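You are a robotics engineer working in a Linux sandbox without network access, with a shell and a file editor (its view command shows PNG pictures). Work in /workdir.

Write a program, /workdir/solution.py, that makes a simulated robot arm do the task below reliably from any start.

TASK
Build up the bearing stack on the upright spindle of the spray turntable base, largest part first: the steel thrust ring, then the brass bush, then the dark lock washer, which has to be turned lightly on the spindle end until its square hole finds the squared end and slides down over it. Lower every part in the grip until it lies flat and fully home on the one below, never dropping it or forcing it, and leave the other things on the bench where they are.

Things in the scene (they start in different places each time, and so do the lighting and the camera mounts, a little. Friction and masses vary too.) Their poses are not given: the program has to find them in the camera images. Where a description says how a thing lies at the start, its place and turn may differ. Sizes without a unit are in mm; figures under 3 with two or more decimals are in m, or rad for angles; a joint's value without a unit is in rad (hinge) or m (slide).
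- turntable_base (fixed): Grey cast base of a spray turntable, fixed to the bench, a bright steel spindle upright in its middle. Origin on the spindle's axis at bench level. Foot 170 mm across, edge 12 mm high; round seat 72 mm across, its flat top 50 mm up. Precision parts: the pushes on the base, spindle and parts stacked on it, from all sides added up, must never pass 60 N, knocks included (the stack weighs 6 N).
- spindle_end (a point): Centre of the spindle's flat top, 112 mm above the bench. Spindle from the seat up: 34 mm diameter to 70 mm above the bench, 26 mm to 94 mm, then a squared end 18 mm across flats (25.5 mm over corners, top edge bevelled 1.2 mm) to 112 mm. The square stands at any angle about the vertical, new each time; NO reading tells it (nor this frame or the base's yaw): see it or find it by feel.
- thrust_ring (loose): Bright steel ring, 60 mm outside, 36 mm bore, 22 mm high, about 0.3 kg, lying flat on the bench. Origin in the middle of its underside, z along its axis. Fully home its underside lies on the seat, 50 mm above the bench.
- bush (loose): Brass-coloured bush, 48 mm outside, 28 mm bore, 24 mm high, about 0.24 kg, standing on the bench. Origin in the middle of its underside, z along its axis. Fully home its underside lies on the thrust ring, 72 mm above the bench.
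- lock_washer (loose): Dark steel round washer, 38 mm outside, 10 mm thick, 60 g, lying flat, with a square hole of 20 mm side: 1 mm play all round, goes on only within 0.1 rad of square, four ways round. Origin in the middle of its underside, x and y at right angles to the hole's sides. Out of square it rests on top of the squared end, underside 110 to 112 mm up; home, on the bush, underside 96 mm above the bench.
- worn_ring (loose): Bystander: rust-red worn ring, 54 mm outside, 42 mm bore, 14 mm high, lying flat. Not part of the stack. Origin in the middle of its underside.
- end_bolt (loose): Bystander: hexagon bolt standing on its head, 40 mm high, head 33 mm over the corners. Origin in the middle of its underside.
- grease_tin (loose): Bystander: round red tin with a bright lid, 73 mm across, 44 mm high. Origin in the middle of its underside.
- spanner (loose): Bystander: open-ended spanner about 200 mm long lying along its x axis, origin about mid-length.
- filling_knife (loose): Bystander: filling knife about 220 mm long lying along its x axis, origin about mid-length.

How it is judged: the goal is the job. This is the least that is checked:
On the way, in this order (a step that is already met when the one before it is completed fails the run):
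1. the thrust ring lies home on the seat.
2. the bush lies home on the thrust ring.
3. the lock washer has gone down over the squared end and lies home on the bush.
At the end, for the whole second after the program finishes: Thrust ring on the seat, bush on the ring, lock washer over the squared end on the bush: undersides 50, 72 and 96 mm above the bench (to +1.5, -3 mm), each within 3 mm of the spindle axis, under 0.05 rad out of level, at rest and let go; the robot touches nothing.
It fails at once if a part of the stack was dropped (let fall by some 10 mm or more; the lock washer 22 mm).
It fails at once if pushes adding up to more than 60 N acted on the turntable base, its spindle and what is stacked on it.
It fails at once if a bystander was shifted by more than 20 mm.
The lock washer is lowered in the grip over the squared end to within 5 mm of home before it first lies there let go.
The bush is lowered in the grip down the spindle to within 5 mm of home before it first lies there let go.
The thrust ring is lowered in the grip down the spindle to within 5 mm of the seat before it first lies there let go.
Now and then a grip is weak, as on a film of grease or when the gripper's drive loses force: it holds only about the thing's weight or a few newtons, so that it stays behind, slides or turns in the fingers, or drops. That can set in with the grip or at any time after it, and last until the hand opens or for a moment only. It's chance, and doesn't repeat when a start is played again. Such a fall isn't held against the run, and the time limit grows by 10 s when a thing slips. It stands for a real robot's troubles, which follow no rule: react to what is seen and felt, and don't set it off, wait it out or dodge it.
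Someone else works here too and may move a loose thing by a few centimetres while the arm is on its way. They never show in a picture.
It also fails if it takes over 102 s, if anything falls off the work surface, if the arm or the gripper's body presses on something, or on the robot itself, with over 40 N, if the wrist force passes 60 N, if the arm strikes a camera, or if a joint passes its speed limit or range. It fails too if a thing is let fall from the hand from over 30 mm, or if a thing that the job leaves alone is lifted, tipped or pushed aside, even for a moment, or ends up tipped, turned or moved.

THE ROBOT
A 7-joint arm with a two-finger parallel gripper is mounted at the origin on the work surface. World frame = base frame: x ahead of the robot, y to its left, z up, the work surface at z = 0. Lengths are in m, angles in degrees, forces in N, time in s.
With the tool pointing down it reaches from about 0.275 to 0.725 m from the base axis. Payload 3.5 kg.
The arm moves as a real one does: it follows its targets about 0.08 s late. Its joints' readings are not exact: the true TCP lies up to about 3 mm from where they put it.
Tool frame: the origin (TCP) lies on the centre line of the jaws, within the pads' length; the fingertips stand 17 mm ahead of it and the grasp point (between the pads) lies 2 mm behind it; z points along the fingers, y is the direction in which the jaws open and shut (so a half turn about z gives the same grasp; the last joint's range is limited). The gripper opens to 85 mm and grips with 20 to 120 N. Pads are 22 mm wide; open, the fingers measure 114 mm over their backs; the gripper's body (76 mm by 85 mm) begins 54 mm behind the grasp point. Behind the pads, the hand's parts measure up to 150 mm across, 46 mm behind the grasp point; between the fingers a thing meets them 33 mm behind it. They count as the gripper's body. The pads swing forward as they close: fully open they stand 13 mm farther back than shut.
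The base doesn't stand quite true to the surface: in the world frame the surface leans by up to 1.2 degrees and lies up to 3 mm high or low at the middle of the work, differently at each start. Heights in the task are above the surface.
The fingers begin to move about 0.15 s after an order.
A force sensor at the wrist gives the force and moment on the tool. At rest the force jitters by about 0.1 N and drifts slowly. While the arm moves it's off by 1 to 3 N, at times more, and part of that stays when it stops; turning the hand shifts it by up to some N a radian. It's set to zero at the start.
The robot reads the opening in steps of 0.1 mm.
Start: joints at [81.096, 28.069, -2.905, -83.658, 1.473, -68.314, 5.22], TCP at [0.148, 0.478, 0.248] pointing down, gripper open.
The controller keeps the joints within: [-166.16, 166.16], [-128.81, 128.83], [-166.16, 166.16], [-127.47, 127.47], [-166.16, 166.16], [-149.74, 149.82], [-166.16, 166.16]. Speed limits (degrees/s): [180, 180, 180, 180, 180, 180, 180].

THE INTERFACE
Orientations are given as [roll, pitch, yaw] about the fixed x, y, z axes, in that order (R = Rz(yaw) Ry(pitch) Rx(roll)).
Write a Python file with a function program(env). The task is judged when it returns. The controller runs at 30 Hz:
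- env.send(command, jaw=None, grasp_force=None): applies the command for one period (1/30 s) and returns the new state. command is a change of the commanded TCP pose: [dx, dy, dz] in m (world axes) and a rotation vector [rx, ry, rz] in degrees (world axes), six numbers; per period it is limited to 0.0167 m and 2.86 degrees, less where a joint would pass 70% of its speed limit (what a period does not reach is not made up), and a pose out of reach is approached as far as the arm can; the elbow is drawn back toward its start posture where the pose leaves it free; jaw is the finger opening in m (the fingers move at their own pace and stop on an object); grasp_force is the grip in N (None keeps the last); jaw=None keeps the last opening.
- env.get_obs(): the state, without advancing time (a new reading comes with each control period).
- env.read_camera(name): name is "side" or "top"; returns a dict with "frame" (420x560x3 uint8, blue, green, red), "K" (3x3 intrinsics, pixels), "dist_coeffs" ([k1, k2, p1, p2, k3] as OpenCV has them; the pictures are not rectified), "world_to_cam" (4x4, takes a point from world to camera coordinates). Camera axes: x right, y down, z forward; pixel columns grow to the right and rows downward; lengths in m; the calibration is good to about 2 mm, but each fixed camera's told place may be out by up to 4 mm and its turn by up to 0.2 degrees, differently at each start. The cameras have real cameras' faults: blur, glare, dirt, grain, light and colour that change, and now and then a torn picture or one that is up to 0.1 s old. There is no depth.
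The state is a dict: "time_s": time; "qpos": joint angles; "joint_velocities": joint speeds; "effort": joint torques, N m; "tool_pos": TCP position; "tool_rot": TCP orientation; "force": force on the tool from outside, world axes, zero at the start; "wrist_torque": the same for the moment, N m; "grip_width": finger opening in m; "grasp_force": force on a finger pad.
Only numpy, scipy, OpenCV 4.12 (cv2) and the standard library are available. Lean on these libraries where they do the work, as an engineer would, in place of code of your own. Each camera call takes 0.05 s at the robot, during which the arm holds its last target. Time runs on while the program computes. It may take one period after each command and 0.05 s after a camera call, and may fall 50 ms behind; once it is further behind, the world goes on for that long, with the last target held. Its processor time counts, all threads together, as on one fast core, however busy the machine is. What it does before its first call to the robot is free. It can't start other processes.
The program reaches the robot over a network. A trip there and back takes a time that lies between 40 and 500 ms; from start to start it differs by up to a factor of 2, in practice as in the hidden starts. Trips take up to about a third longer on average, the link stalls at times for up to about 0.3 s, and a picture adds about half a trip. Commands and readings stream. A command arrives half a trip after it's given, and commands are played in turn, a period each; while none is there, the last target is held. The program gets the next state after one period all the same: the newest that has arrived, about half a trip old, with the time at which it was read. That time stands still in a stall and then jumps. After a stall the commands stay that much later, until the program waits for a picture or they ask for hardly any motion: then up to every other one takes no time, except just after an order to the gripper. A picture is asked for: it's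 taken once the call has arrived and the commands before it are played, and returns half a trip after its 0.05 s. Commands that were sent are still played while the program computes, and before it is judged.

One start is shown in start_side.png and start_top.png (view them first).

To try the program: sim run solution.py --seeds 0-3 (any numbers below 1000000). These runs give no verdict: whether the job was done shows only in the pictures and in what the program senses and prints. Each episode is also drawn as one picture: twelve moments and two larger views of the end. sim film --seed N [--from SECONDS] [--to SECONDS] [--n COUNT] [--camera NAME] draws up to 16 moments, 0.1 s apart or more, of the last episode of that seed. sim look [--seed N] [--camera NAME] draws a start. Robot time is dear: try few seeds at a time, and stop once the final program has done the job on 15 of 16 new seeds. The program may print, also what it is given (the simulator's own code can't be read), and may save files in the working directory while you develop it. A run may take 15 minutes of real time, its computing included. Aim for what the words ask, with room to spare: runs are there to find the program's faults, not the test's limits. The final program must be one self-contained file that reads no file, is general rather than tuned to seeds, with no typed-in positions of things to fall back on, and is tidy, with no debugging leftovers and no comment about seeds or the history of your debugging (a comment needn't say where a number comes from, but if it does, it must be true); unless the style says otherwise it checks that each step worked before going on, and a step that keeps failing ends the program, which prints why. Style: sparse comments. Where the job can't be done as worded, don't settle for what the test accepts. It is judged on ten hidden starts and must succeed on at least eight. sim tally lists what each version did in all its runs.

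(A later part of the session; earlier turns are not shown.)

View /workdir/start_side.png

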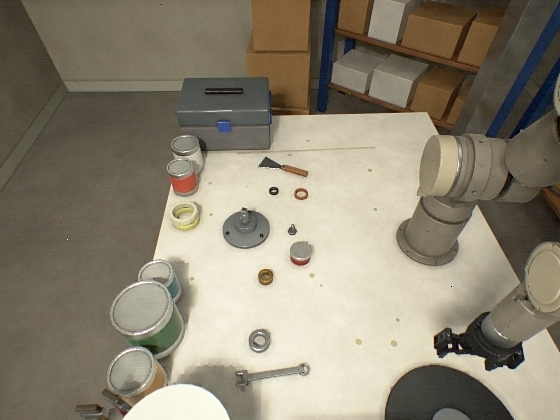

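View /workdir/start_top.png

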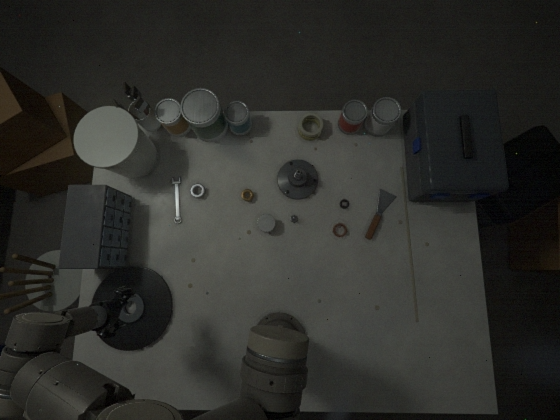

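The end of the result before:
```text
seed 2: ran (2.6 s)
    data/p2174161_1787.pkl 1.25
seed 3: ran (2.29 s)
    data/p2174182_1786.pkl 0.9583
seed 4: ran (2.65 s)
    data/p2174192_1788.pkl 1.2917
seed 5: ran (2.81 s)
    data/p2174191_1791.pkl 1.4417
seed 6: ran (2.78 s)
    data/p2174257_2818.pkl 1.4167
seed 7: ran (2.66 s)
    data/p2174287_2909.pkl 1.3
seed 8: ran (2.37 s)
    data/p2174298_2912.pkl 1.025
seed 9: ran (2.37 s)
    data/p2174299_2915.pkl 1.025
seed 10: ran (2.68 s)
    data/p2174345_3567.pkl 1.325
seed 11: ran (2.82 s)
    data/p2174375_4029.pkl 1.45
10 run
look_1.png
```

```bash
cd /workdir/data; mv s0_869.pkl a0.pkl; mv s1_868.pkl a1.pkl; i=2; for f in p2174161_1787 p2174182_1786 p2174192_1788 p2174191_1791 p2174257_2818 p2174287_2909 p2174298_2912 p2174299_2915 p2174345_3567 p2174375_4029; do mv $f.pkl a$i.pkl; i=$((i+1)); done; cd ..
cat > viz.py <<'E'
import numpy as np,cv2,pickle
def proj(c,P):
    T=c['world_to_cam'];p=P@T[:3,:3].T+T[:3,3];x=p[...,:2]/p[...,2:]
    r2=(x**2).sum(-1,keepdims=True);x=x*(1+c['dist_coeffs'][0]*r2)
    return x*[c['K'][0,0],c['K'][1,1]]+c['K'][:2,2]
def ortho(c,im,z=0,res=0.001,xr=(0.75,0.25),yr=(0.45,-0.45)):
    X,Y=np.meshgrid(np.arange(*xr,-res),np.arange(*yr,-res),indexing='ij')
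    uv=proj(c,np.stack([X,Y,0*X+z],-1)).astype(np.float32)
    return cv2.remap(im,uv[...,0],uv[...,1],cv2.INTER_CUBIC)
if __name__=='__main__':
  for k in range(3):
    rows=[]
    for s in range(4*k,4*k+4):
        d=pickle.load(open(f'data/a{s}.pkl','rb'))
        rows.append(np.hstack([ortho(d[c][0],d[c][0]['frame'],res=.00115) for c in('top','side')]))
        for c in ('top','side'):
            T=d[c][0]['world_to_cam'];print(s,c,-T[:3,:3].T@T[:3,3],d[c][0]['K'][0],d[c][0]['dist_coeffs'])
    cv2.imwrite(f'pics/o{k}.png',np.vstack(rows))
E
python3 viz.py
```

View /workdir/pics/o0.png

View /workdir/pics/o1.png

View /workdir/pics/o2.png

```text
0 top [ 0.27855952 -0.03944804  1.21240711] [306.31416667   0.         278.45      ] [0. 0. 0. 0. 0.]
0 side [0.56248957 0.6904033  0.97694251] [349.5625   0.     280.9   ] [0.0338 0.     0.     0.     0.    ]
1 top [ 0.28355847 -0.01478016  1.23611965] [306.31416667   0.         278.45      ] [0. 0. 0. 0. 0.]
1 side [0.57788935 0.71684543 0.97845582] [349.5625   0.     280.9   ] [0.0338 0.     0.     0.     0.    ]
2 top [ 0.26843937 -0.01535725  1.23428391] [306.31416667   0.         278.45      ] [0. 0. 0. 0. 0.]
2 side [0.55384851 0.70450194 1.01164178] [349.5625   0.     280.9   ] [0.0338 0.     0.     0.     0.    ]
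3 top [ 0.26156303 -0.02224561  1.2299782 ] [306.31416667   0.         278.45      ] [0. 0. 0. 0. 0.]
3 side [0.52253684 0.7176028  0.96860496] [349.5625   0.     280.9   ] [0.0338 0.     0.     0.     0.    ]
4 top [ 0.27832851 -0.0245709   1.24245887] [306.31416667   0.         278.45      ] [0. 0. 0. 0. 0.]
4 side [0.58909025 0.6928299  0.99453211] [349.5625   0.     280.9   ] [0.0338 0.     0.     0.     0.    ]
5 top [ 0.27247634 -0.02466304  1.22309422] [306.31416667   0.         278.45      ] [0. 0. 0. 0. 0.]
5 side [0.5461604  0.69563376 0.99638906] [349.5625   0.     280.9   ] [0.0338 0.     0.     0.     0.    ]
6 top [ 0.31757161 -0.03440517  1.22988797] [306.31416667   0.         278.45      ] [0. 0. 0. 0. 0.]
6 side [0.57709994 0.69650926 0.98195198] [349.5625   0.     280.9   ] [0.0338 0.     0.     0.     0.    ]
7 top [ 0.24901951 -0.04424388  1.21479553] [306.31416667   0.         278.45      ] [0. 0. 0. 0. 0.]
7 side [0.53491088 0.6797447  0.99878033] [349.5625   0.     280.9   ] [0.0338 0.     0.     0.     0.    ]
8 top [ 0.30260941 -0.00402077  1.22780293] [306.31416667   0.         278.45      ] [0. 0. 0. 0. 0.]
8 side [0.58429118 0.70566347 1.00153666] [349.5625   0.     280.9   ] [0.0338 0.     0.     0.     0.    ]
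9 top [ 0.28780843 -0.00845509  1.23837325] [306.31416667   0.         278.45      ] [0. 0. 0. 0. 0.]
9 side [0.58889707 0.72416755 0.98255815] [349.5625   0.     280.9   ] [0.0338 0.     0.     0.     0.    ]
10 top [ 0.31564951 -0.03344449  1.24642542] [306.31416667   0.         278.45      ] [0. 0. 0. 0. 0.]
10 side [0.59308417 0.71072255 1.00994605] [349.5625   0.     280.9   ] [0.0338 0.     0.     0.     0.    ]
11 top [ 0.26048893 -0.01544997  1.23767805] [306.31416667   0.         278.45      ] [0. 0. 0. 0. 0.]
11 side [0.56039951 0.70592273 0.99977353] [349.5625   0.     280.9   ] [0.0338 0.     0.     0.     0.    ]
```

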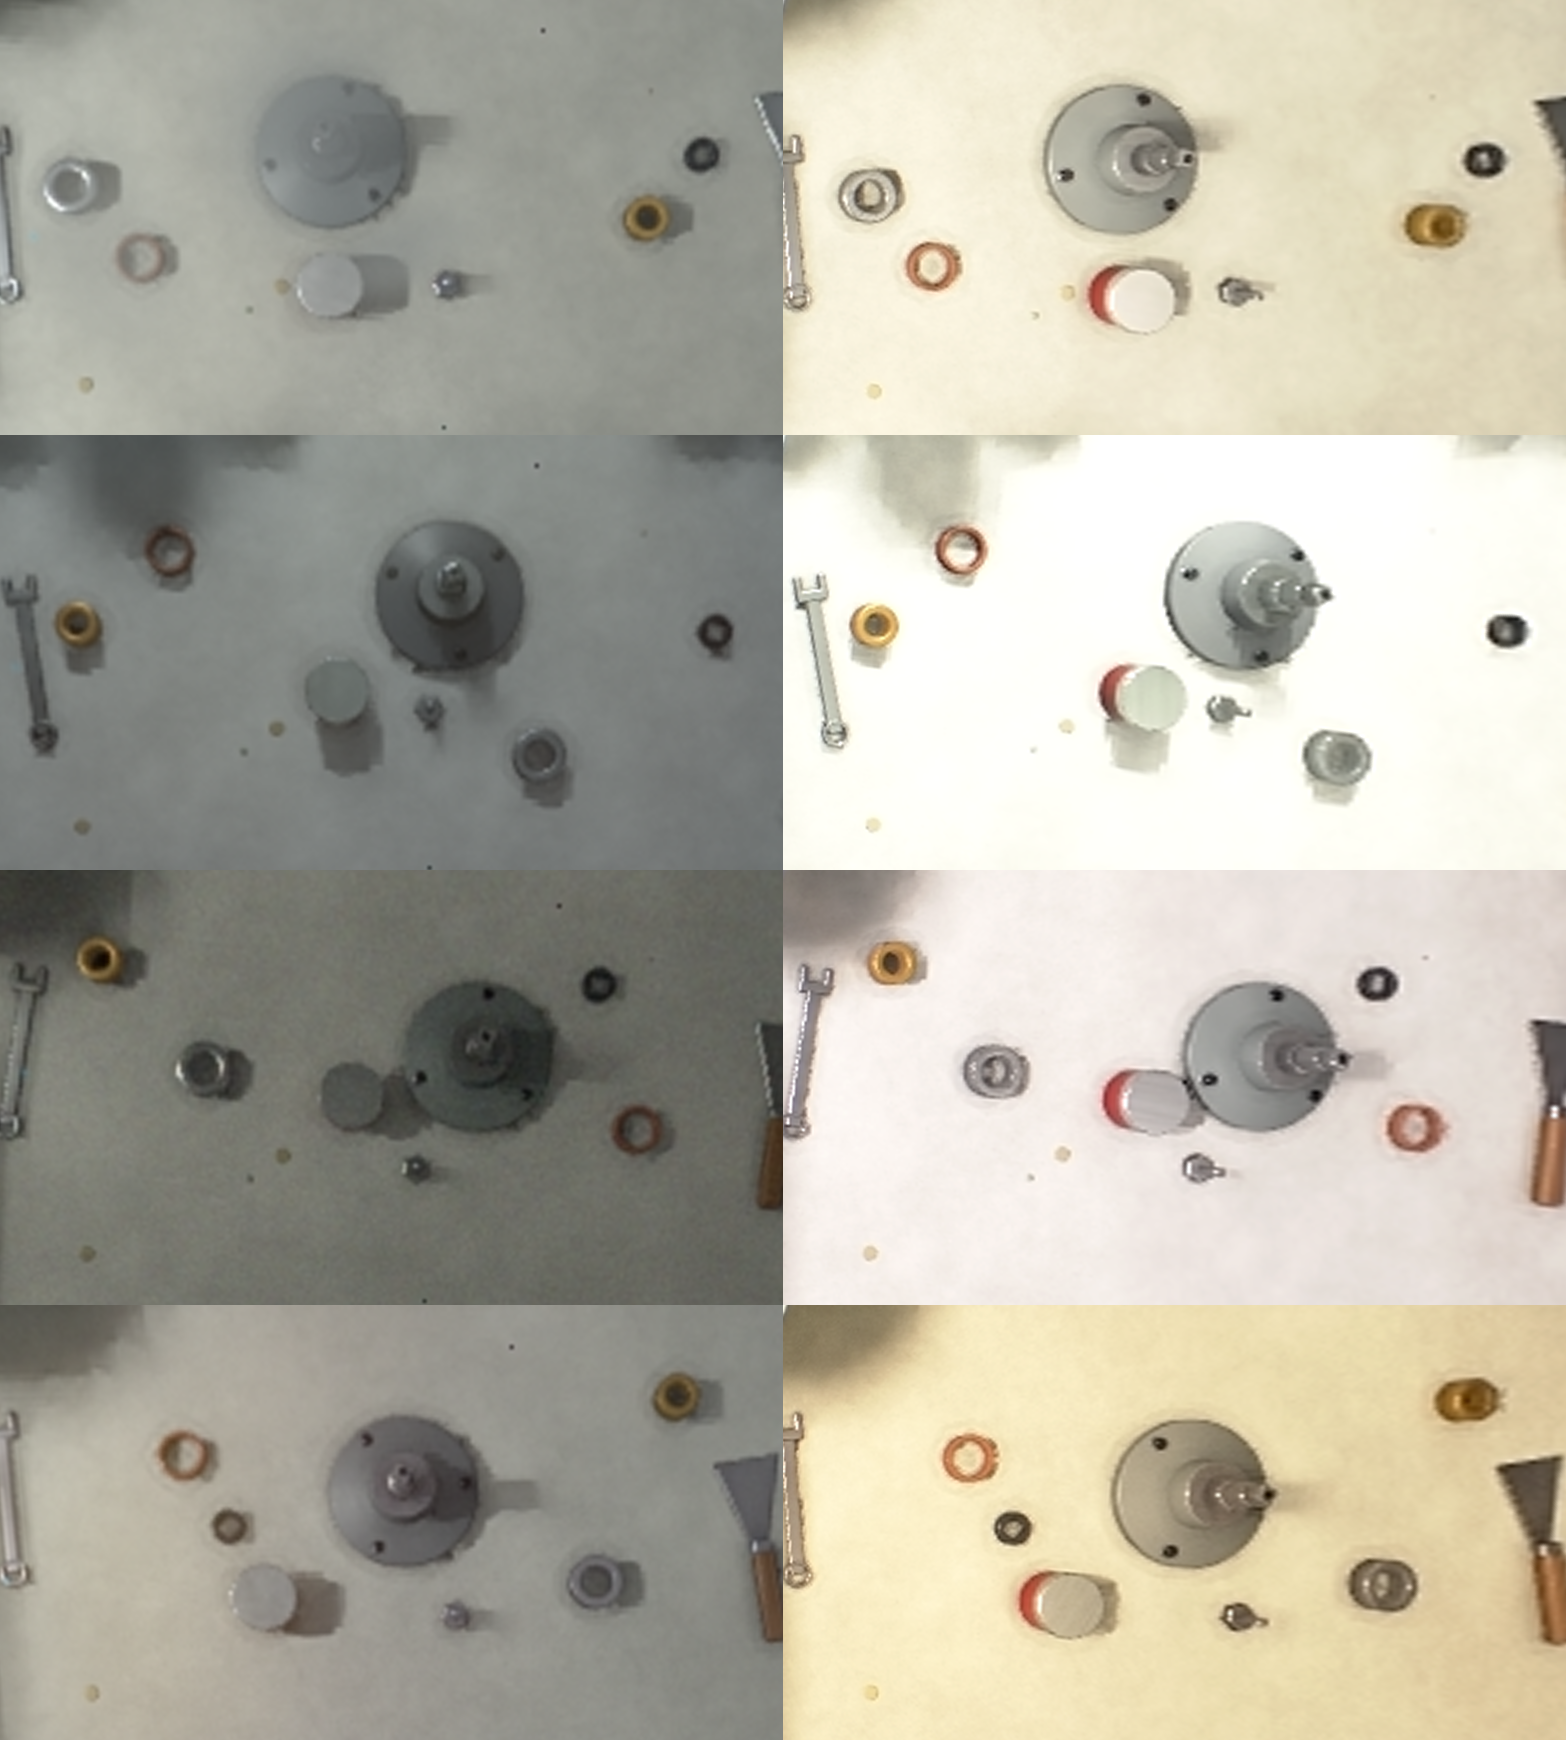

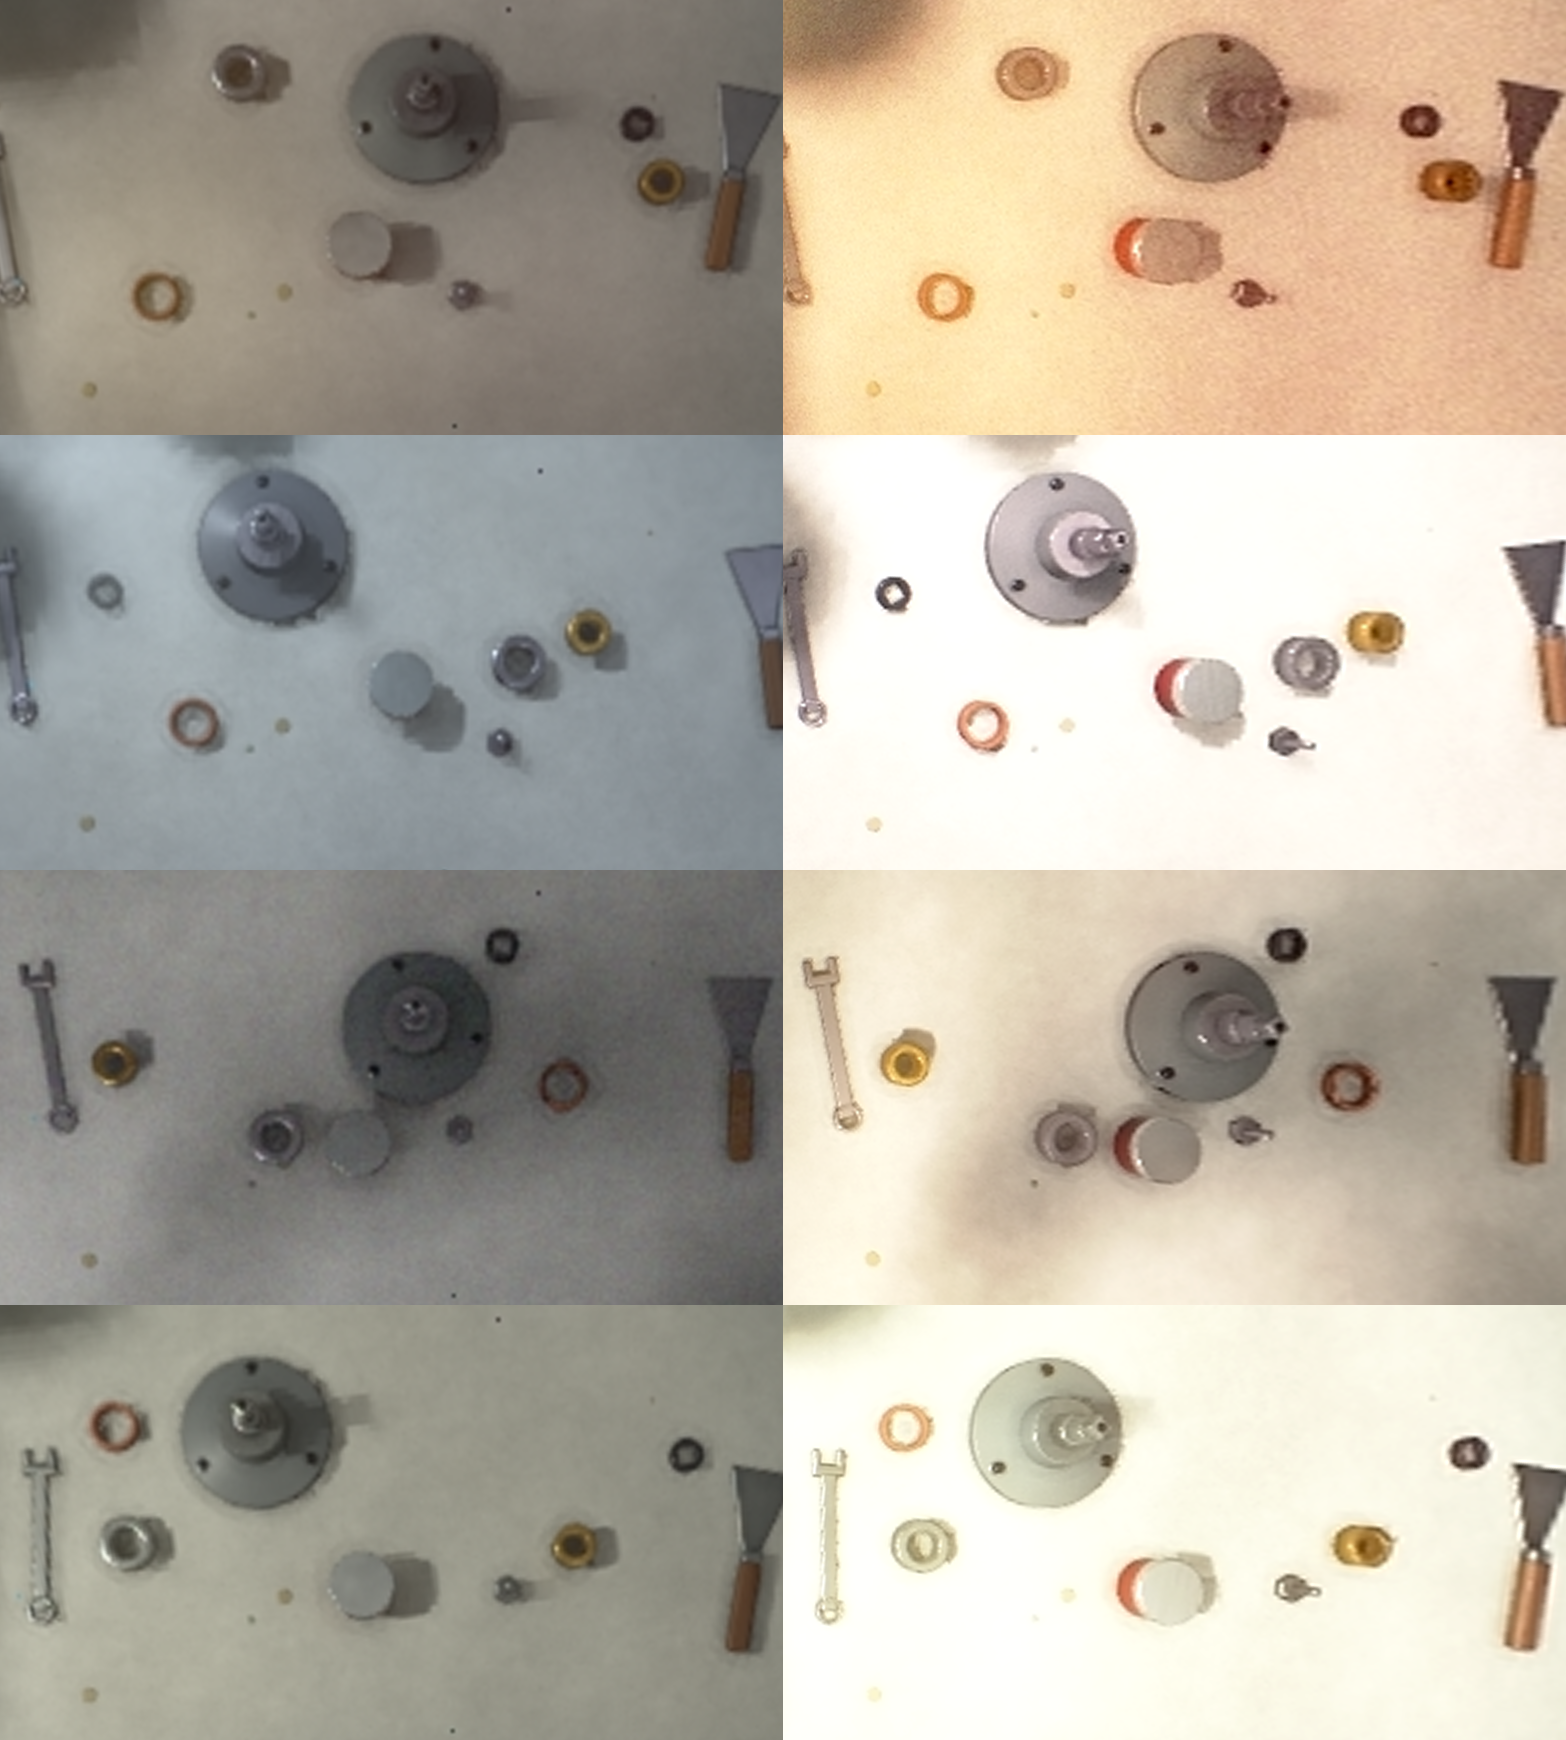

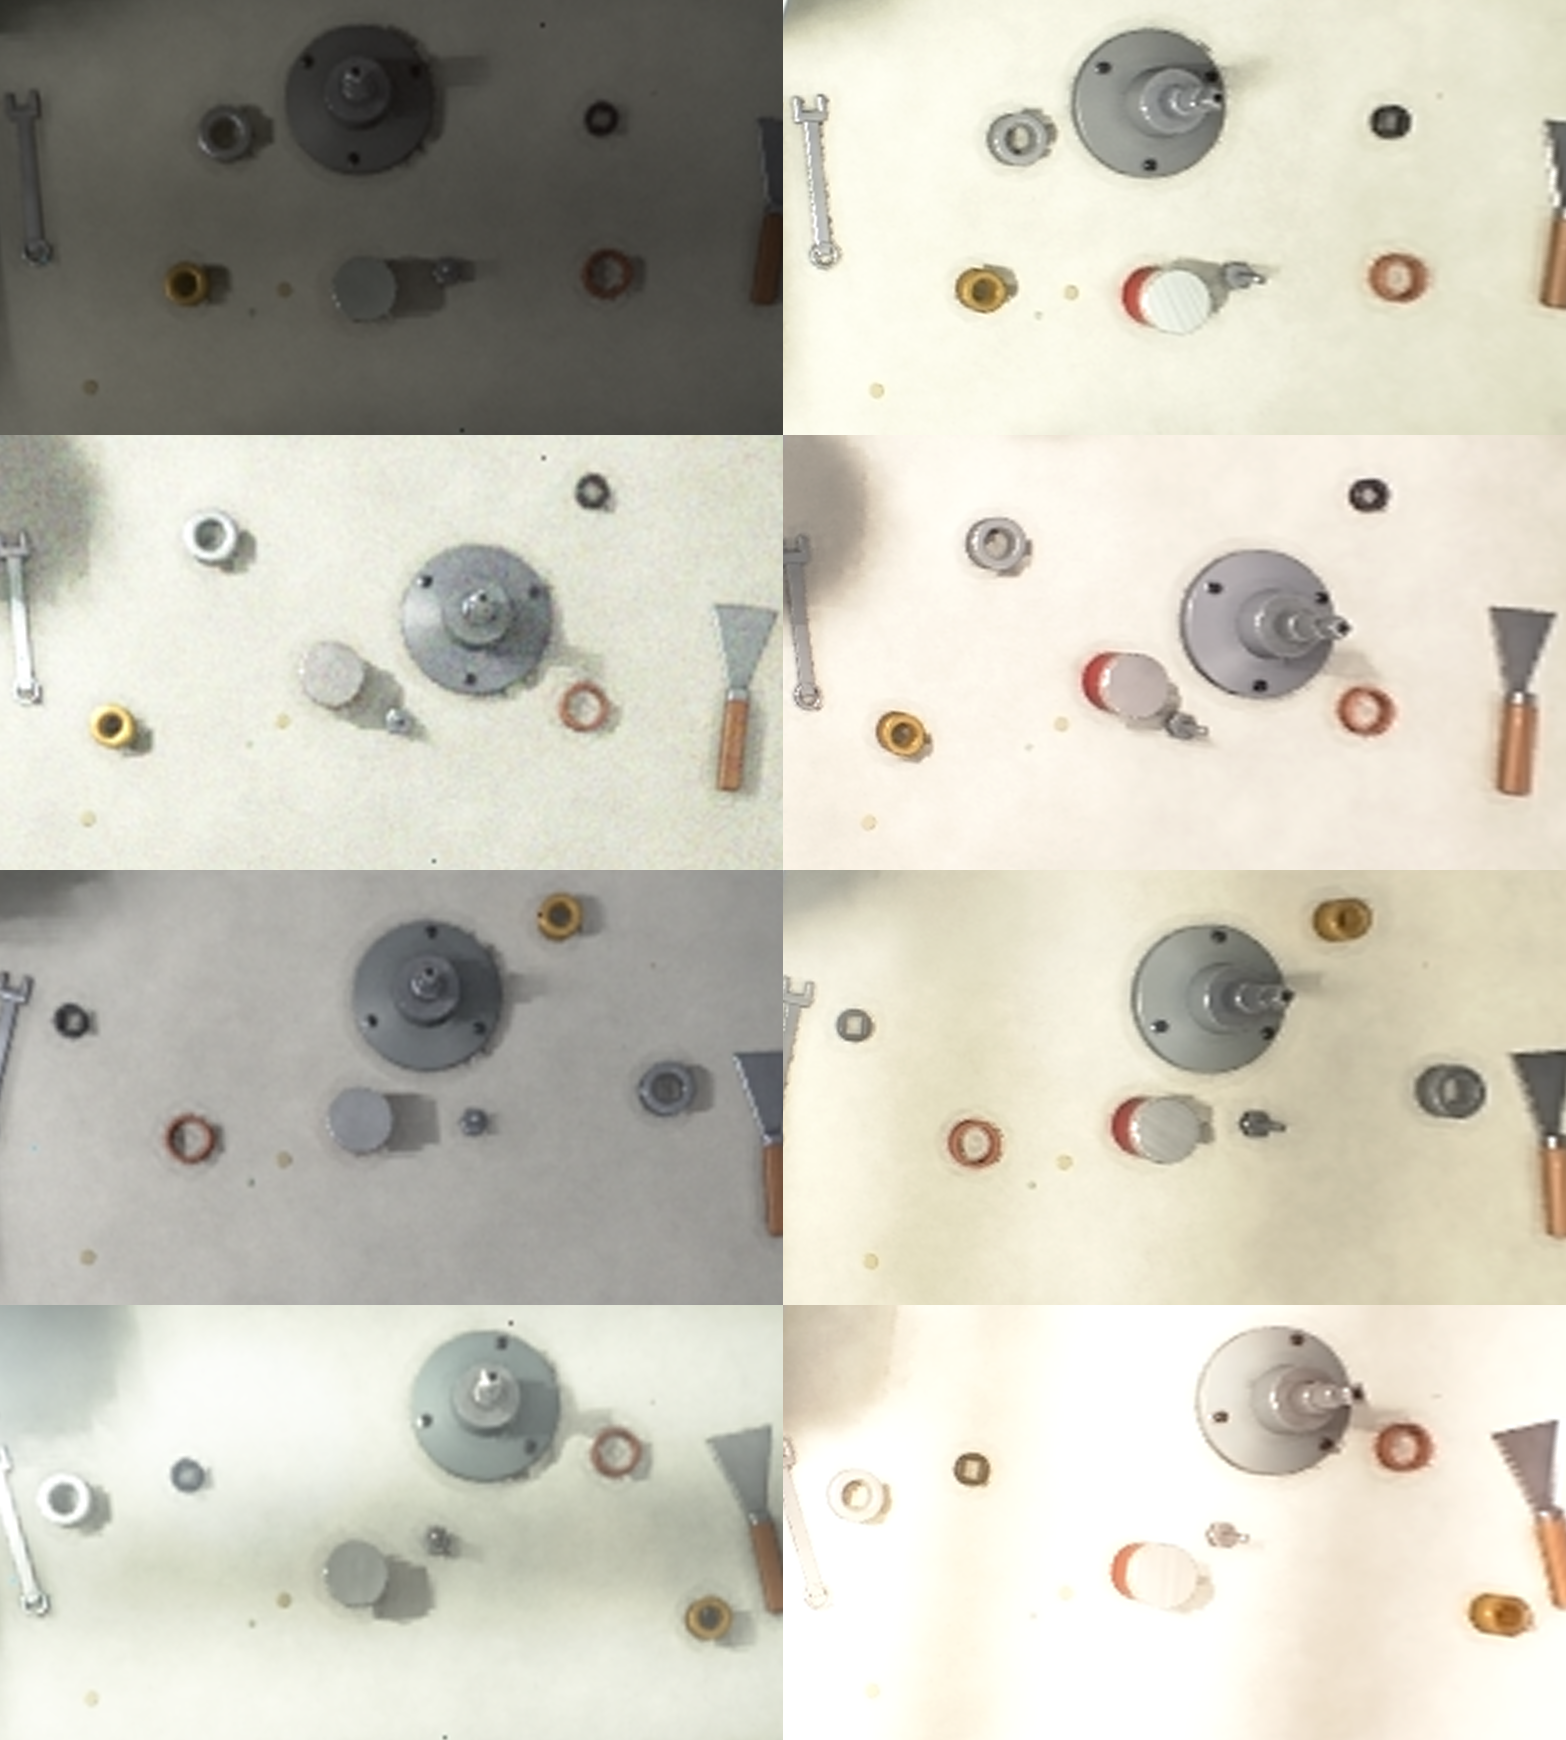

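```bash
cd /workdir; cat > vis.py <<'E'
from dataclasses import dataclass
import cv2
import numpy as np
cv2.setNumThreads(1)
MM = 0.001

@dataclass(frozen=True)
class Shape:
    name: str
    radius: float
    bore: float
    height: float

BASE = Shape("turntable base", 85 * MM, 0, 12 * MM)
RING = Shape("thrust ring", 30 * MM, 18 * MM, 22 * MM)
BUSH = Shape("bush", 24 * MM, 14 * MM, 24 * MM)
WASHER = Shape("lock washer", 19 * MM, 11 * MM, 10 * MM)
WORN = Shape("worn ring", 27 * MM, 21 * MM, 14 * MM)
TIN = Shape("grease tin", 36.5 * MM, 0, 44 * MM)
BOLT = Shape("end bolt", 15.5 * MM, 0, 12 * MM)

class Grid:
    def __init__(self, low, high, step):
        self.low, self.step = np.asarray(low, float), step
        self.size = tuple(np.round((np.asarray(high) - low) / step).astype(int) + 1)
        self.x, self.y = np.meshgrid(*(self.low[i] + step * np.arange(self.size[i]) for i in (0, 1)))
    def distance(self, xy):
        return np.hypot(self.x - xy[0], self.y - xy[1])
    def peak(self, score):
        i = np.unravel_index(np.argmax(score), score.shape)
        return np.array([self.x[i], self.y[i]]), float(score[i])

class View:
    def __init__(self, shots):
        self.K, self.dist, self.pose = (shots[0][k] for k in ("K", "dist_coeffs", "world_to_cam"))
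        self.eye = -self.pose[:3, :3].T @ self.pose[:3, 3]
        frames = [np.log(s["frame"].astype(np.float32) + 8) for s in shots]
        self.image = sum(frames) / len(frames)
    def flat(self, grid, z):
        R, t = self.pose[:3, :3], self.pose[:3, 3]
        H = np.column_stack([R[:, 0] * grid.step, R[:, 1] * grid.step, R @ [*grid.low, z] + t])
        maps = cv2.initUndistortRectifyMap(self.K, self.dist, np.linalg.inv(H), np.eye(3), grid.size, cv2.CV_32FC1)
        return cv2.remap(self.image, *maps, cv2.INTER_CUBIC, borderMode=cv2.BORDER_REPLICATE)

def edges(flat, step):
    smooth = cv2.GaussianBlur(flat, (0, 0), 1.5 * MM / step)
    gx, gy = (cv2.Sobel(smooth, -1, *d, scale=MM / step / 8) for d in ((1, 0), (0, 1)))
    mean = np.full((1, 3), 1 / 3, np.float32)
    xx, yy, xy = (cv2.transform(a, mean) for a in (gx * gx, gy * gy, gx * gy))
    total = xx + yy + max(3 * np.median((xx + yy)[::3, ::3]), 0.018 ** 2)
    return (xx - yy) / total, 2 * xy / total

def polar(radius, step):
    n = int(radius / step) + 3
    x, y = np.meshgrid(*[np.arange(-n, n + 1, dtype=np.float32) * step] * 2)
    return np.hypot(x, y), np.arctan2(y, x)

def rim(field, step, radius, facing=None):
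    r, a = polar(radius + 2 * MM, step)
    w = np.exp(-0.5 * ((r - radius) / (1.2 * MM)) ** 2)
    if facing is not None:
        w *= np.cos(a - facing) > 0.2
    w /= w.sum()
    return cv2.filter2D(field[0], -1, w * np.cos(2 * a)) + cv2.filter2D(field[1], -1, w * np.sin(2 * a))

def band(image, step, inner, outer):
    r, _ = polar(outer, step)
    w = ((r >= inner) & (r <= outer)).astype(np.float32)
    return cv2.filter2D(image, -1, w / w.sum())

def feats(view, grid, shape):
    flat = view.flat(grid, shape.height)
    s=grid.step
    field = edges(flat, s)
    f={}
    f['outer']=rim(field,s,shape.radius)
    if shape is BASE: return f
    f['bore']=rim(field,s,shape.bore) if shape.bore else 0*f['outer']
    to=view.eye[:2]-[grid.x.mean(),grid.y.mean()]
    f['foot']=rim(edges(view.flat(grid,0),s),s,shape.radius,np.arctan2(to[1],to[0]))
    tones=cv2.transform(flat,np.float32([[1/3,1/3,1/3],[-1,1,0],[0,-1,1]]))
    face=band(tones,s,shape.bore+MM,shape.radius-MM)
    rel=face-band(tones,s,shape.radius+8*MM,shape.radius+20*MM)
    f['light'],f['gb'],f['rg']=cv2.split(rel)
    f['hole']=band(tones[...,0].copy(),s,0,max(shape.bore-4*MM,5*MM))-face[...,0]
    return f
E
cat > t1.py <<'E'
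from vis import *
import pickle,time
# approximate truth read off the rectified pictures (col,row)
T={0:dict(R=(70,185),B=(645,218),W=(702,156),O=(140,257),T=(328,285),E=(446,284),A=(331,153)),
1:dict(R=(538,755),B=(77,622),W=(715,632),O=(169,550),T=(337,689),E=(429,711),A=(449,594)),
2:dict(R=(202,1068),B=(99,958),W=(599,984),O=(636,1129),T=(351,1096),E=(415,1168),A=(478,1056)),
3:dict(R=(595,1580),B=(676,1396),W=(230,1527),O=(184,1455),T=(262,1598),E=(456,1616),A=(403,1490)),
4:dict(R=(238,72),B=(661,181),W=(637,123),O=(157,296),T=(358,244),E=(462,294),A=(423,108)),
5:dict(R=(518,662),B=(588,632),W=(105,591),O=(194,722),T=(401,683),E=(500,742),A=(273,545)),
6:dict(R=(275,1135),B=(113,1063),W=(502,945),O=(563,1083),T=(357,1143),E=(459,1129),A=(417,1026)),
7:dict(R=(126,1542),B=(574,1545),W=(686,1454),O=(115,1427),T=(360,1584),E=(508,1588),A=(256,1432)),
8:dict(R=(224,132),B=(185,283),W=(601,118),O=(607,273),T=(363,288),E=(446,271),A=(360,100)),
9:dict(R=(211,537),B=(112,725),W=(592,491),O=(584,706),T=(332,674),E=(397,721),A=(477,619)),
10:dict(R=(666,1088),B=(559,916),W=(72,1021),O=(189,1138),T=(359,1120),E=(473,1122),A=(428,996)),
11:dict(R=(63,1499),B=(708,1617),W=(187,1475),O=(616,1451),T=(356,1573),E=(440,1540),A=(485,1405))}
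def truth(s,k):
    c,r=T[s][k]; return np.array([.75-(r%435)*.00115,.45-c*.00115])
SH=dict(A=BASE,R=RING,B=BUSH,W=WASHER,O=WORN,T=TIN,E=BOLT)
if __name__=='__main__':
  g=Grid((.25,-.5),(.76,.5),2*MM)
  for k,sh in SH.items():
    print(sh.name)
    for s in range(12):
        d=pickle.load(open(f'data/a{s}.pkl','rb'));out='%2d'%s;ps=[]
        for c in('top','side'):
            v=View(d[c][:2]);t=time.time();f=feats(v,g,sh);t=time.time()-t
            sc=f['outer']+(f['bore']*.6+f['foot']*.4 if 'bore' in f else 0)
            p,b=g.peak(np.where(g.distance(truth(s,k))<.018,sc,-9));q,b2=g.peak(np.where(g.distance(p)>.02,sc,-9))
            who=[kk for kk in T[s] if np.linalg.norm(truth(s,kk)-q)<.03] or '-'
            i=np.unravel_index(np.argmin(g.distance(p)),sc.shape);ps.append(p)
            out+=' | %.2f/%.2f%s '%(b,b2,who[0])+' '.join('%s%5.2f'%(n[:2],a[i]) for n,a in f.items())
        print(out,np.round((ps[1]-ps[0])*1e3))
  print(t)
E
python3 t1.py
```

```text
turntable base
 0 | 0.28/0.21A ou 0.28 | 0.74/0.21- ou 0.74 [-12.  -2.]
 1 | 0.70/0.23A ou 0.70 | 0.72/0.22A ou 0.72 [ 4. -4.]
 2 | 0.62/0.26A ou 0.62 | 0.75/0.21- ou 0.75 [4. 8.]
 3 | 0.54/0.27A ou 0.54 | 0.76/0.22- ou 0.76 [2. 4.]
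 4 | 0.60/0.29A ou 0.60 | 0.68/0.21B ou 0.68 [6. 4.]
 5 | 0.61/0.37A ou 0.61 | 0.71/0.19- ou 0.71 [-2.  0.]
 6 | 0.71/0.22A ou 0.71 | 0.70/0.27A ou 0.70 [2. 2.]
 7 | 0.61/0.30A ou 0.61 | 0.68/0.17- ou 0.68 [ 4. -2.]
 8 | 0.72/0.33A ou 0.72 | 0.79/0.24- ou 0.79 [-2.  0.]
 9 | 0.58/0.22A ou 0.58 | 0.76/0.18A ou 0.76 [-2. 10.]
10 | 0.67/0.23A ou 0.67 | 0.74/0.22- ou 0.74 [0. 8.]
11 | 0.60/0.28A ou 0.60 | 0.70/0.26- ou 0.70 [10.  0.]
thrust ring
 0 | 1.11/1.00B ou 0.52 bo 0.70 fo 0.43 li 0.03 gb-0.03 rg-0.01 ho-0.33 | 1.48/1.38O ou 0.68 bo 0.75 fo 0.90 li-0.19 gb-0.00 rg 0.01 ho-0.19 [-8. -8.]
 1 | 1.18/1.18O ou 0.51 bo 0.75 fo 0.54 li-0.22 gb-0.01 rg 0.00 ho-0.27 | 1.34/1.38O ou 0.67 bo 0.62 fo 0.74 li-0.29 gb 0.02 rg-0.01 ho-0.26 [ 2. -8.]
 2 | 1.21/1.37O ou 0.56 bo 0.78 fo 0.45 li-0.12 gb-0.02 rg 0.00 ho-0.47 | 1.32/1.30O ou 0.55 bo 0.69 fo 0.89 li-0.37 gb-0.00 rg 0.02 ho-0.14 [2. 2.]
 3 | 1.33/1.34O ou 0.55 bo 0.84 fo 0.69 li-0.16 gb-0.06 rg 0.02 ho-0.30 | 1.38/1.28O ou 0.79 bo 0.42 fo 0.84 li-0.48 gb-0.00 rg 0.03 ho-0.02 [0. 4.]
 4 | 1.15/1.42O ou 0.51 bo 0.80 fo 0.39 li-0.19 gb-0.02 rg 0.02 ho-0.48 | 1.31/1.30O ou 0.59 bo 0.64 fo 0.83 li-0.32 gb 0.07 rg 0.15 ho-0.16 [4. 4.]
 5 | 1.07/1.46O ou 0.53 bo 0.57 fo 0.52 li-0.31 gb-0.05 rg 0.02 ho-0.27 | 1.15/1.14O ou 0.69 bo 0.29 fo 0.73 li-0.40 gb-0.01 rg 0.07 ho-0.02 [4. 2.]
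 6 | 1.17/1.48O ou 0.47 bo 0.80 fo 0.56 li-0.17 gb-0.04 rg 0.02 ho-0.43 | 1.22/1.34O ou 0.53 bo 0.63 fo 0.77 li-0.19 gb-0.03 rg 0.03 ho-0.36 [4. 2.]
 7 | 1.23/1.32O ou 0.54 bo 0.81 fo 0.52 li-0.07 gb-0.02 rg-0.01 ho-0.61 | 1.18/1.23O ou 0.46 bo 0.64 fo 0.83 li-0.18 gb 0.14 rg 0.02 ho-0.08 [ 2. -4.]
 8 | 1.25/1.43O ou 0.57 bo 0.76 fo 0.54 li-0.10 gb-0.05 rg-0.01 ho-0.60 | 1.33/1.32O ou 0.55 bo 0.82 fo 0.74 li-0.25 gb-0.02 rg-0.01 ho-0.19 [-2. -2.]
 9 | 1.14/1.43O ou 0.47 bo 0.83 fo 0.43 li 0.10 gb-0.04 rg-0.01 ho-0.63 | 1.36/1.40O ou 0.63 bo 0.70 fo 0.78 li-0.23 gb-0.01 rg 0.01 ho-0.20 [-6.  8.]
10 | 1.21/1.48O ou 0.52 bo 0.74 fo 0.63 li-0.24 gb-0.06 rg-0.03 ho-0.27 | 1.26/1.33O ou 0.73 bo 0.32 fo 0.86 li-0.52 gb-0.03 rg-0.01 ho 0.04 [2. 6.]
11 | 1.11/1.30O ou 0.47 bo 0.87 fo 0.31 li 0.13 gb-0.04 rg 0.01 ho-0.48 | 1.05/1.33O ou 0.42 bo 0.70 fo 0.50 li-0.05 gb 0.04 rg 0.02 ho-0.17 [10.  4.]
bush
 0 | 1.44/1.07W ou 0.59 bo 0.93 fo 0.71 li-0.22 gb 0.30 rg 0.14 ho-0.63 | 1.60/1.41O ou 0.74 bo 0.82 fo 0.91 li-0.35 gb 0.23 rg 0.11 ho-0.56 [-4.  2.]
 1 | 1.41/1.15O ou 0.59 bo 0.88 fo 0.71 li-0.23 gb 0.28 rg 0.16 ho-0.51 | 1.57/1.36O ou 0.73 bo 0.85 fo 0.84 li-0.35 gb 0.39 rg 0.18 ho-0.49 [ 2. -4.]
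 2 | 1.48/1.33O ou 0.71 bo 0.93 fo 0.53 li 0.12 gb 0.31 rg 0.16 ho-1.26 | 1.47/1.15R ou 0.68 bo 0.82 fo 0.75 li-0.37 gb 0.37 rg 0.18 ho-0.67 [0. 0.]
 3 | 1.51/1.25O ou 0.69 bo 0.87 fo 0.73 li-0.36 gb 0.30 rg 0.16 ho-0.51 | 1.37/1.14O ou 0.70 bo 0.69 fo 0.64 li-0.57 gb 0.32 rg 0.15 ho-0.45 [-2.  4.]
 4 | 1.54/1.29O ou 0.69 bo 0.88 fo 0.79 li-0.34 gb 0.33 rg 0.15 ho-0.40 | 1.38/1.27O ou 0.65 bo 0.64 fo 0.86 li-0.58 gb 0.42 rg 0.22 ho-0.49 [4. 4.]
 5 | 1.40/1.26O ou 0.62 bo 0.83 fo 0.69 li-0.27 gb 0.30 rg 0.15 ho-0.61 | 1.41/1.33O ou 0.65 bo 0.74 fo 0.78 li-0.38 gb 0.30 rg 0.16 ho-0.48 [4. 4.]
 6 | 1.23/1.21R ou 0.58 bo 0.68 fo 0.60 li-0.44 gb 0.30 rg 0.15 ho-0.37 | 1.54/1.08O ou 0.70 bo 0.81 fo 0.89 li-0.30 gb 0.42 rg 0.14 ho-0.45 [4. 2.]
 7 | 1.34/1.30O ou 0.62 bo 0.84 fo 0.56 li-0.37 gb 0.31 rg 0.14 ho-0.56 | 1.42/1.11O ou 0.65 bo 0.79 fo 0.75 li-0.47 gb 0.35 rg 0.16 ho-0.46 [6. 4.]
 8 | 1.43/1.25R ou 0.61 bo 0.93 fo 0.65 li-0.20 gb 0.30 rg 0.13 ho-0.81 | 1.50/1.26R ou 0.64 bo 0.81 fo 0.92 li-0.45 gb 0.35 rg 0.14 ho-0.48 [-4. -4.]
 9 | 1.26/1.23R ou 0.50 bo 0.94 fo 0.50 li-0.02 gb 0.25 rg 0.07 ho-0.92 | 1.56/1.24R ou 0.66 bo 0.89 fo 0.90 li-0.37 gb 0.33 rg 0.17 ho-0.45 [-4.  4.]
10 | 1.46/1.23O ou 0.61 bo 0.89 fo 0.78 li-0.27 gb 0.31 rg 0.15 ho-0.51 | 1.49/1.39O ou 0.73 bo 0.66 fo 0.91 li-0.42 gb 0.22 rg 0.12 ho-0.32 [ 0. 10.]
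11 | 1.29/1.29O ou 0.59 bo 0.79 fo 0.56 li-0.34 gb 0.20 rg 0.13 ho-0.33 | 1.38/1.15O ou 0.63 bo 0.63 fo 0.92 li-0.50 gb 0.26 rg 0.19 ho-0.40 [ 8. -2.]
lock washer
 0 | 1.66/1.31B ou 0.94 bo 0.63 fo 0.87 li-0.88 gb-0.03 rg-0.00 ho 0.44 | 1.44/1.48R ou 0.84 bo 0.57 fo 0.64 li-1.31 gb 0.09 rg 0.07 ho 0.87 [-4.  8.]
 1 | 1.71/1.38B ou 0.92 bo 0.77 fo 0.81 li-0.91 gb 0.03 rg 0.09 ho 0.60 | 1.33/1.38B ou 0.71 bo 0.41 fo 0.93 li-1.07 gb 0.03 rg 0.01 ho 0.13 [ 2. -6.]
 2 | 1.71/1.57B ou 0.93 bo 0.68 fo 0.93 li-1.01 gb-0.02 rg 0.01 ho 0.53 | 1.61/1.27B ou 0.87 bo 0.75 fo 0.72 li-1.30 gb-0.02 rg 0.08 ho 0.94 [ 2. 14.]
 3 | 1.69/1.30R ou 0.91 bo 0.69 fo 0.89 li-0.73 gb 0.10 rg 0.11 ho 0.34 | 1.59/1.07B ou 0.90 bo 0.58 fo 0.85 li-1.08 gb 0.12 rg 0.11 ho 0.72 [0. 8.]
 4 | 1.63/1.28B ou 0.92 bo 0.62 fo 0.85 li-0.88 gb-0.01 rg 0.16 ho 0.38 | 1.49/1.00B ou 0.82 bo 0.58 fo 0.82 li-1.24 gb 0.27 rg 0.47 ho 0.70 [6. 8.]
 5 | 1.50/1.34B ou 0.83 bo 0.64 fo 0.70 li-0.47 gb-0.00 rg-0.00 ho 0.25 | 1.75/1.07B ou 0.91 bo 0.79 fo 0.92 li-0.88 gb 0.01 rg 0.12 ho 0.84 [2. 0.]
 6 | 1.79/1.29R ou 0.92 bo 0.82 fo 0.94 li-0.96 gb-0.04 rg 0.02 ho 0.71 | 1.55/1.24B ou 0.88 bo 0.64 fo 0.71 li-1.40 gb 0.06 rg 0.19 ho 0.80 [4. 6.]
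 7 | 1.76/1.33R ou 0.90 bo 0.81 fo 0.93 li-0.98 gb-0.01 rg 0.02 ho 0.60 | 1.42/1.14R ou 0.77 bo 0.48 fo 0.90 li-1.02 gb 0.05 rg 0.15 ho 0.38 [4. 6.]
 8 | 1.78/1.52B ou 0.95 bo 0.75 fo 0.94 li-0.95 gb-0.01 rg 0.10 ho 0.59 | 1.45/1.34R ou 0.85 bo 0.58 fo 0.63 li-1.24 gb 0.06 rg 0.03 ho 0.63 [-2.  2.]
 9 | 1.70/1.61B ou 0.89 bo 0.76 fo 0.87 li-0.91 gb-0.01 rg 0.01 ho 0.59 | 1.42/1.32O ou 0.79 bo 0.47 fo 0.86 li-1.05 gb-0.00 rg 0.08 ho 0.56 [ 0. 14.]
10 | 1.58/1.28B ou 0.90 bo 0.60 fo 0.78 li-0.95 gb-0.04 rg-0.00 ho 0.59 | 1.68/1.15O ou 0.91 bo 0.68 fo 0.92 li-0.62 gb-0.00 rg 0.01 ho 0.43 [-2.  8.]
11 | 1.53/1.28R ou 0.89 bo 0.52 fo 0.83 li-0.55 gb-0.04 rg-0.03 ho 0.24 | 1.65/1.23O ou 0.89 bo 0.76 fo 0.76 li-0.59 gb 0.20 rg 0.13 ho 0.47 [10.  6.]
worn ring
 0 | 1.08/1.26B ou 0.52 bo 0.53 fo 0.60 li-0.17 gb 0.01 rg 0.06 ho 0.07 | 1.45/1.34R ou 0.74 bo 0.60 fo 0.86 li-0.58 gb 0.20 rg 0.25 ho 0.42 [-4. -8.]
 1 | 1.36/1.33B ou 0.76 bo 0.47 fo 0.78 li-0.53 gb 0.10 rg 0.19 ho 0.35 | 1.48/1.47B ou 0.77 bo 0.67 fo 0.78 li-0.62 gb 0.17 rg 0.29 ho 0.48 [ 4. -2.]
 2 | 1.49/1.26B ou 0.79 bo 0.67 fo 0.73 li-0.48 gb 0.09 rg 0.25 ho 0.24 | 1.49/1.36B ou 0.74 bo 0.63 fo 0.93 li-0.46 gb 0.08 rg 0.22 ho 0.11 [4. 8.]
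 3 | 1.46/1.39B ou 0.74 bo 0.67 fo 0.81 li-0.35 gb 0.12 rg 0.18 ho 0.07 | 1.28/1.37B ou 0.66 bo 0.51 fo 0.78 li-0.53 gb 0.18 rg 0.31 ho 0.43 [0. 4.]
 4 | 1.45/1.40B ou 0.82 bo 0.57 fo 0.75 li-0.57 gb 0.24 rg 0.19 ho 0.39 | 1.31/1.25B ou 0.70 bo 0.53 fo 0.73 li-0.46 gb 0.33 rg 0.29 ho 0.35 [4. 6.]
 5 | 1.50/1.24B ou 0.84 bo 0.61 fo 0.72 li-0.57 gb 0.09 rg 0.19 ho 0.40 | 1.27/1.24B ou 0.64 bo 0.51 fo 0.82 li-0.39 gb 0.16 rg 0.25 ho 0.30 [0. 0.]
 6 | 1.37/1.23B ou 0.80 bo 0.42 fo 0.80 li-0.52 gb 0.07 rg 0.25 ho 0.32 | 1.31/1.44B ou 0.61 bo 0.57 fo 0.87 li-0.55 gb 0.13 rg 0.28 ho 0.18 [2. 4.]
 7 | 1.48/1.27R ou 0.72 bo 0.71 fo 0.83 li-0.38 gb 0.08 rg 0.20 ho 0.09 | 1.26/1.26B ou 0.70 bo 0.43 fo 0.75 li-0.30 gb 0.24 rg 0.18 ho 0.25 [-2.  0.]
 8 | 1.43/1.27B ou 0.80 bo 0.53 fo 0.79 li-0.50 gb 0.11 rg 0.26 ho 0.23 | 1.45/1.37B ou 0.71 bo 0.62 fo 0.91 li-0.50 gb 0.11 rg 0.21 ho 0.19 [-2. -6.]
 9 | 1.41/1.20R ou 0.80 bo 0.49 fo 0.79 li-0.48 gb 0.07 rg 0.20 ho 0.36 | 1.53/1.31B ou 0.79 bo 0.64 fo 0.90 li-0.45 gb 0.08 rg 0.22 ho 0.18 [0. 8.]
10 | 1.50/1.25B ou 0.80 bo 0.63 fo 0.81 li-0.66 gb 0.08 rg 0.25 ho 0.46 | 1.40/1.32B ou 0.70 bo 0.54 fo 0.93 li-0.50 gb 0.11 rg 0.25 ho 0.34 [-2.  6.]
11 | 1.44/1.19R ou 0.81 bo 0.56 fo 0.74 li-0.49 gb 0.04 rg 0.16 ho 0.35 | 1.49/1.24B ou 0.75 bo 0.64 fo 0.89 li-0.50 gb 0.11 rg 0.25 ho 0.23 [10.  0.]
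grease tin
 0 | 0.55/0.48B ou 0.38 bo 0.00 fo 0.43 li 0.08 gb-0.03 rg-0.01 ho-0.01 | 0.91/0.64A ou 0.59 bo 0.00 fo 0.81 li 0.26 gb-0.07 rg-0.13 ho 0.01 [-10.  -4.]
 1 | 0.57/0.84A ou 0.40 bo 0.00 fo 0.43 li-0.06 gb 0.01 rg-0.03 ho 0.01 | 0.80/0.58R ou 0.52 bo 0.00 fo 0.70 li 0.06 gb 0.03 rg-0.11 ho 0.01 [ 0. -8.]
 2 | 0.80/0.72R ou 0.59 bo 0.00 fo 0.55 li-0.17 gb-0.01 rg-0.02 ho-0.00 | 0.84/0.60R ou 0.61 bo 0.00 fo 0.57 li 0.06 gb-0.01 rg-0.11 ho 0.01 [2. 6.]
 3 | 0.56/0.70A ou 0.40 bo 0.00 fo 0.42 li 0.01 gb-0.04 rg-0.03 ho-0.00 | 0.93/0.69T ou 0.67 bo 0.00 fo 0.65 li-0.00 gb-0.05 rg-0.10 ho 0.00 [0. 4.]
 4 | 0.72/0.62A ou 0.48 bo 0.00 fo 0.60 li-0.01 gb-0.02 rg-0.02 ho 0.01 | 0.71/0.61T ou 0.43 bo 0.00 fo 0.69 li-0.04 gb-0.05 rg-0.04 ho 0.00 [2. 0.]
 5 | 0.70/0.69A ou 0.54 bo 0.00 fo 0.41 li-0.12 gb-0.02 rg-0.03 ho 0.01 | 0.62/0.67A ou 0.30 bo 0.00 fo 0.80 li 0.00 gb 0.00 rg-0.09 ho-0.01 [2. 0.]
 6 | 0.43/0.81A ou 0.32 bo 0.00 fo 0.28 li-0.02 gb-0.02 rg-0.02 ho 0.01 | 0.89/0.63R ou 0.53 bo 0.00 fo 0.90 li-0.02 gb-0.02 rg-0.08 ho 0.00 [6. 0.]
 7 | 0.64/0.61- ou 0.44 bo 0.00 fo 0.51 li-0.02 gb-0.04 rg-0.03 ho 0.00 | 0.71/0.48T ou 0.52 bo 0.00 fo 0.47 li 0.06 gb-0.03 rg-0.08 ho-0.01 [0. 2.]
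 8 | 0.63/0.87A ou 0.49 bo 0.00 fo 0.36 li-0.05 gb-0.03 rg-0.04 ho-0.03 | 0.83/0.66A ou 0.52 bo 0.00 fo 0.77 li 0.23 gb-0.05 rg-0.13 ho 0.01 [-4. -4.]
 9 | 0.62/0.69A ou 0.48 bo 0.00 fo 0.37 li-0.02 gb-0.03 rg 0.00 ho 0.00 | 0.76/0.60R ou 0.59 bo 0.00 fo 0.42 li 0.02 gb-0.03 rg-0.08 ho-0.00 [-2.  8.]
10 | 0.68/0.78A ou 0.48 bo 0.00 fo 0.49 li-0.05 gb-0.05 rg-0.03 ho-0.01 | 0.78/0.61- ou 0.56 bo 0.00 fo 0.53 li-0.01 gb-0.05 rg-0.11 ho-0.01 [-2.  6.]
11 | 0.72/0.64A ou 0.53 bo 0.00 fo 0.47 li-0.13 gb-0.02 rg-0.01 ho-0.01 | 0.54/0.50- ou 0.32 bo 0.00 fo 0.54 li 0.04 gb-0.01 rg-0.05 ho-0.01 [10.  2.]
end bolt
 0 | 0.75/1.19B ou 0.55 bo 0.00 fo 0.52 li-0.36 gb-0.05 rg-0.00 ho 0.02 | 0.91/1.11B ou 0.56 bo 0.00 fo 0.87 li-0.46 gb-0.01 rg 0.02 ho-0.15 [-6.  4.]
 1 | 0.66/1.11B ou 0.51 bo 0.00 fo 0.38 li-0.32 gb-0.01 rg 0.00 ho-0.07 | 0.79/1.08W ou 0.52 bo 0.00 fo 0.68 li-0.52 gb 0.04 rg-0.01 ho-0.10 [ 0. -6.]
 2 | 0.98/1.19B ou 0.69 bo 0.00 fo 0.74 li-0.50 gb-0.01 rg-0.00 ho-0.09 | 0.86/1.15W ou 0.59 bo 0.00 fo 0.67 li-0.46 gb-0.01 rg 0.02 ho-0.14 [ 4. 10.]
 3 | 0.82/1.03B ou 0.56 bo 0.00 fo 0.65 li-0.34 gb-0.05 rg 0.04 ho-0.03 | 0.97/1.05O ou 0.66 bo 0.00 fo 0.76 li-0.68 gb 0.01 rg 0.07 ho-0.09 [2. 8.]
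 4 | 0.91/1.10B ou 0.61 bo 0.00 fo 0.75 li-0.42 gb-0.03 rg 0.07 ho 0.03 | 0.89/1.05W ou 0.61 bo 0.00 fo 0.71 li-0.66 gb 0.07 rg 0.29 ho-0.10 [4. 4.]
 5 | 1.21/1.00B ou 0.86 bo 0.00 fo 0.88 li-0.52 gb-0.05 rg 0.03 ho 0.08 | 0.88/1.08W ou 0.57 bo 0.00 fo 0.78 li-0.60 gb-0.01 rg 0.09 ho 0.09 [2. 4.]
 6 | 1.06/1.08W ou 0.76 bo 0.00 fo 0.75 li-0.39 gb-0.03 rg 0.02 ho 0.00 | 0.77/1.06B ou 0.49 bo 0.00 fo 0.70 li-0.52 gb-0.02 rg 0.07 ho 0.03 [0. 4.]
 7 | 0.90/1.06W ou 0.62 bo 0.00 fo 0.69 li-0.49 gb-0.01 rg 0.00 ho 0.02 | 0.81/1.05W ou 0.60 bo 0.00 fo 0.54 li-0.51 gb 0.09 rg 0.07 ho-0.08 [4. 8.]
 8 | 0.68/1.23B ou 0.49 bo 0.00 fo 0.48 li-0.35 gb-0.01 rg 0.01 ho-0.09 | 0.82/1.02W ou 0.60 bo 0.00 fo 0.53 li-0.35 gb-0.03 rg-0.01 ho-0.13 [-2. 14.]
 9 | 0.50/1.19B ou 0.35 bo 0.00 fo 0.37 li-0.22 gb-0.05 rg-0.02 ho-0.24 | 0.87/1.04B ou 0.61 bo 0.00 fo 0.65 li-0.37 gb-0.01 rg 0.01 ho-0.09 [0. 8.]
10 | 0.97/1.05W ou 0.69 bo 0.00 fo 0.69 li-0.42 gb-0.06 rg-0.02 ho-0.00 | 0.86/0.98W ou 0.51 bo 0.00 fo 0.88 li-0.60 gb-0.03 rg-0.00 ho-0.06 [2. 6.]
11 | 0.76/1.08R ou 0.56 bo 0.00 fo 0.49 li-0.37 gb-0.03 rg 0.01 ho-0.09 | 0.75/1.02B ou 0.45 bo 0.00 fo 0.75 li-0.26 gb 0.06 rg 0.09 ho-0.09 [10.  2.]
0.4503462314605713
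```

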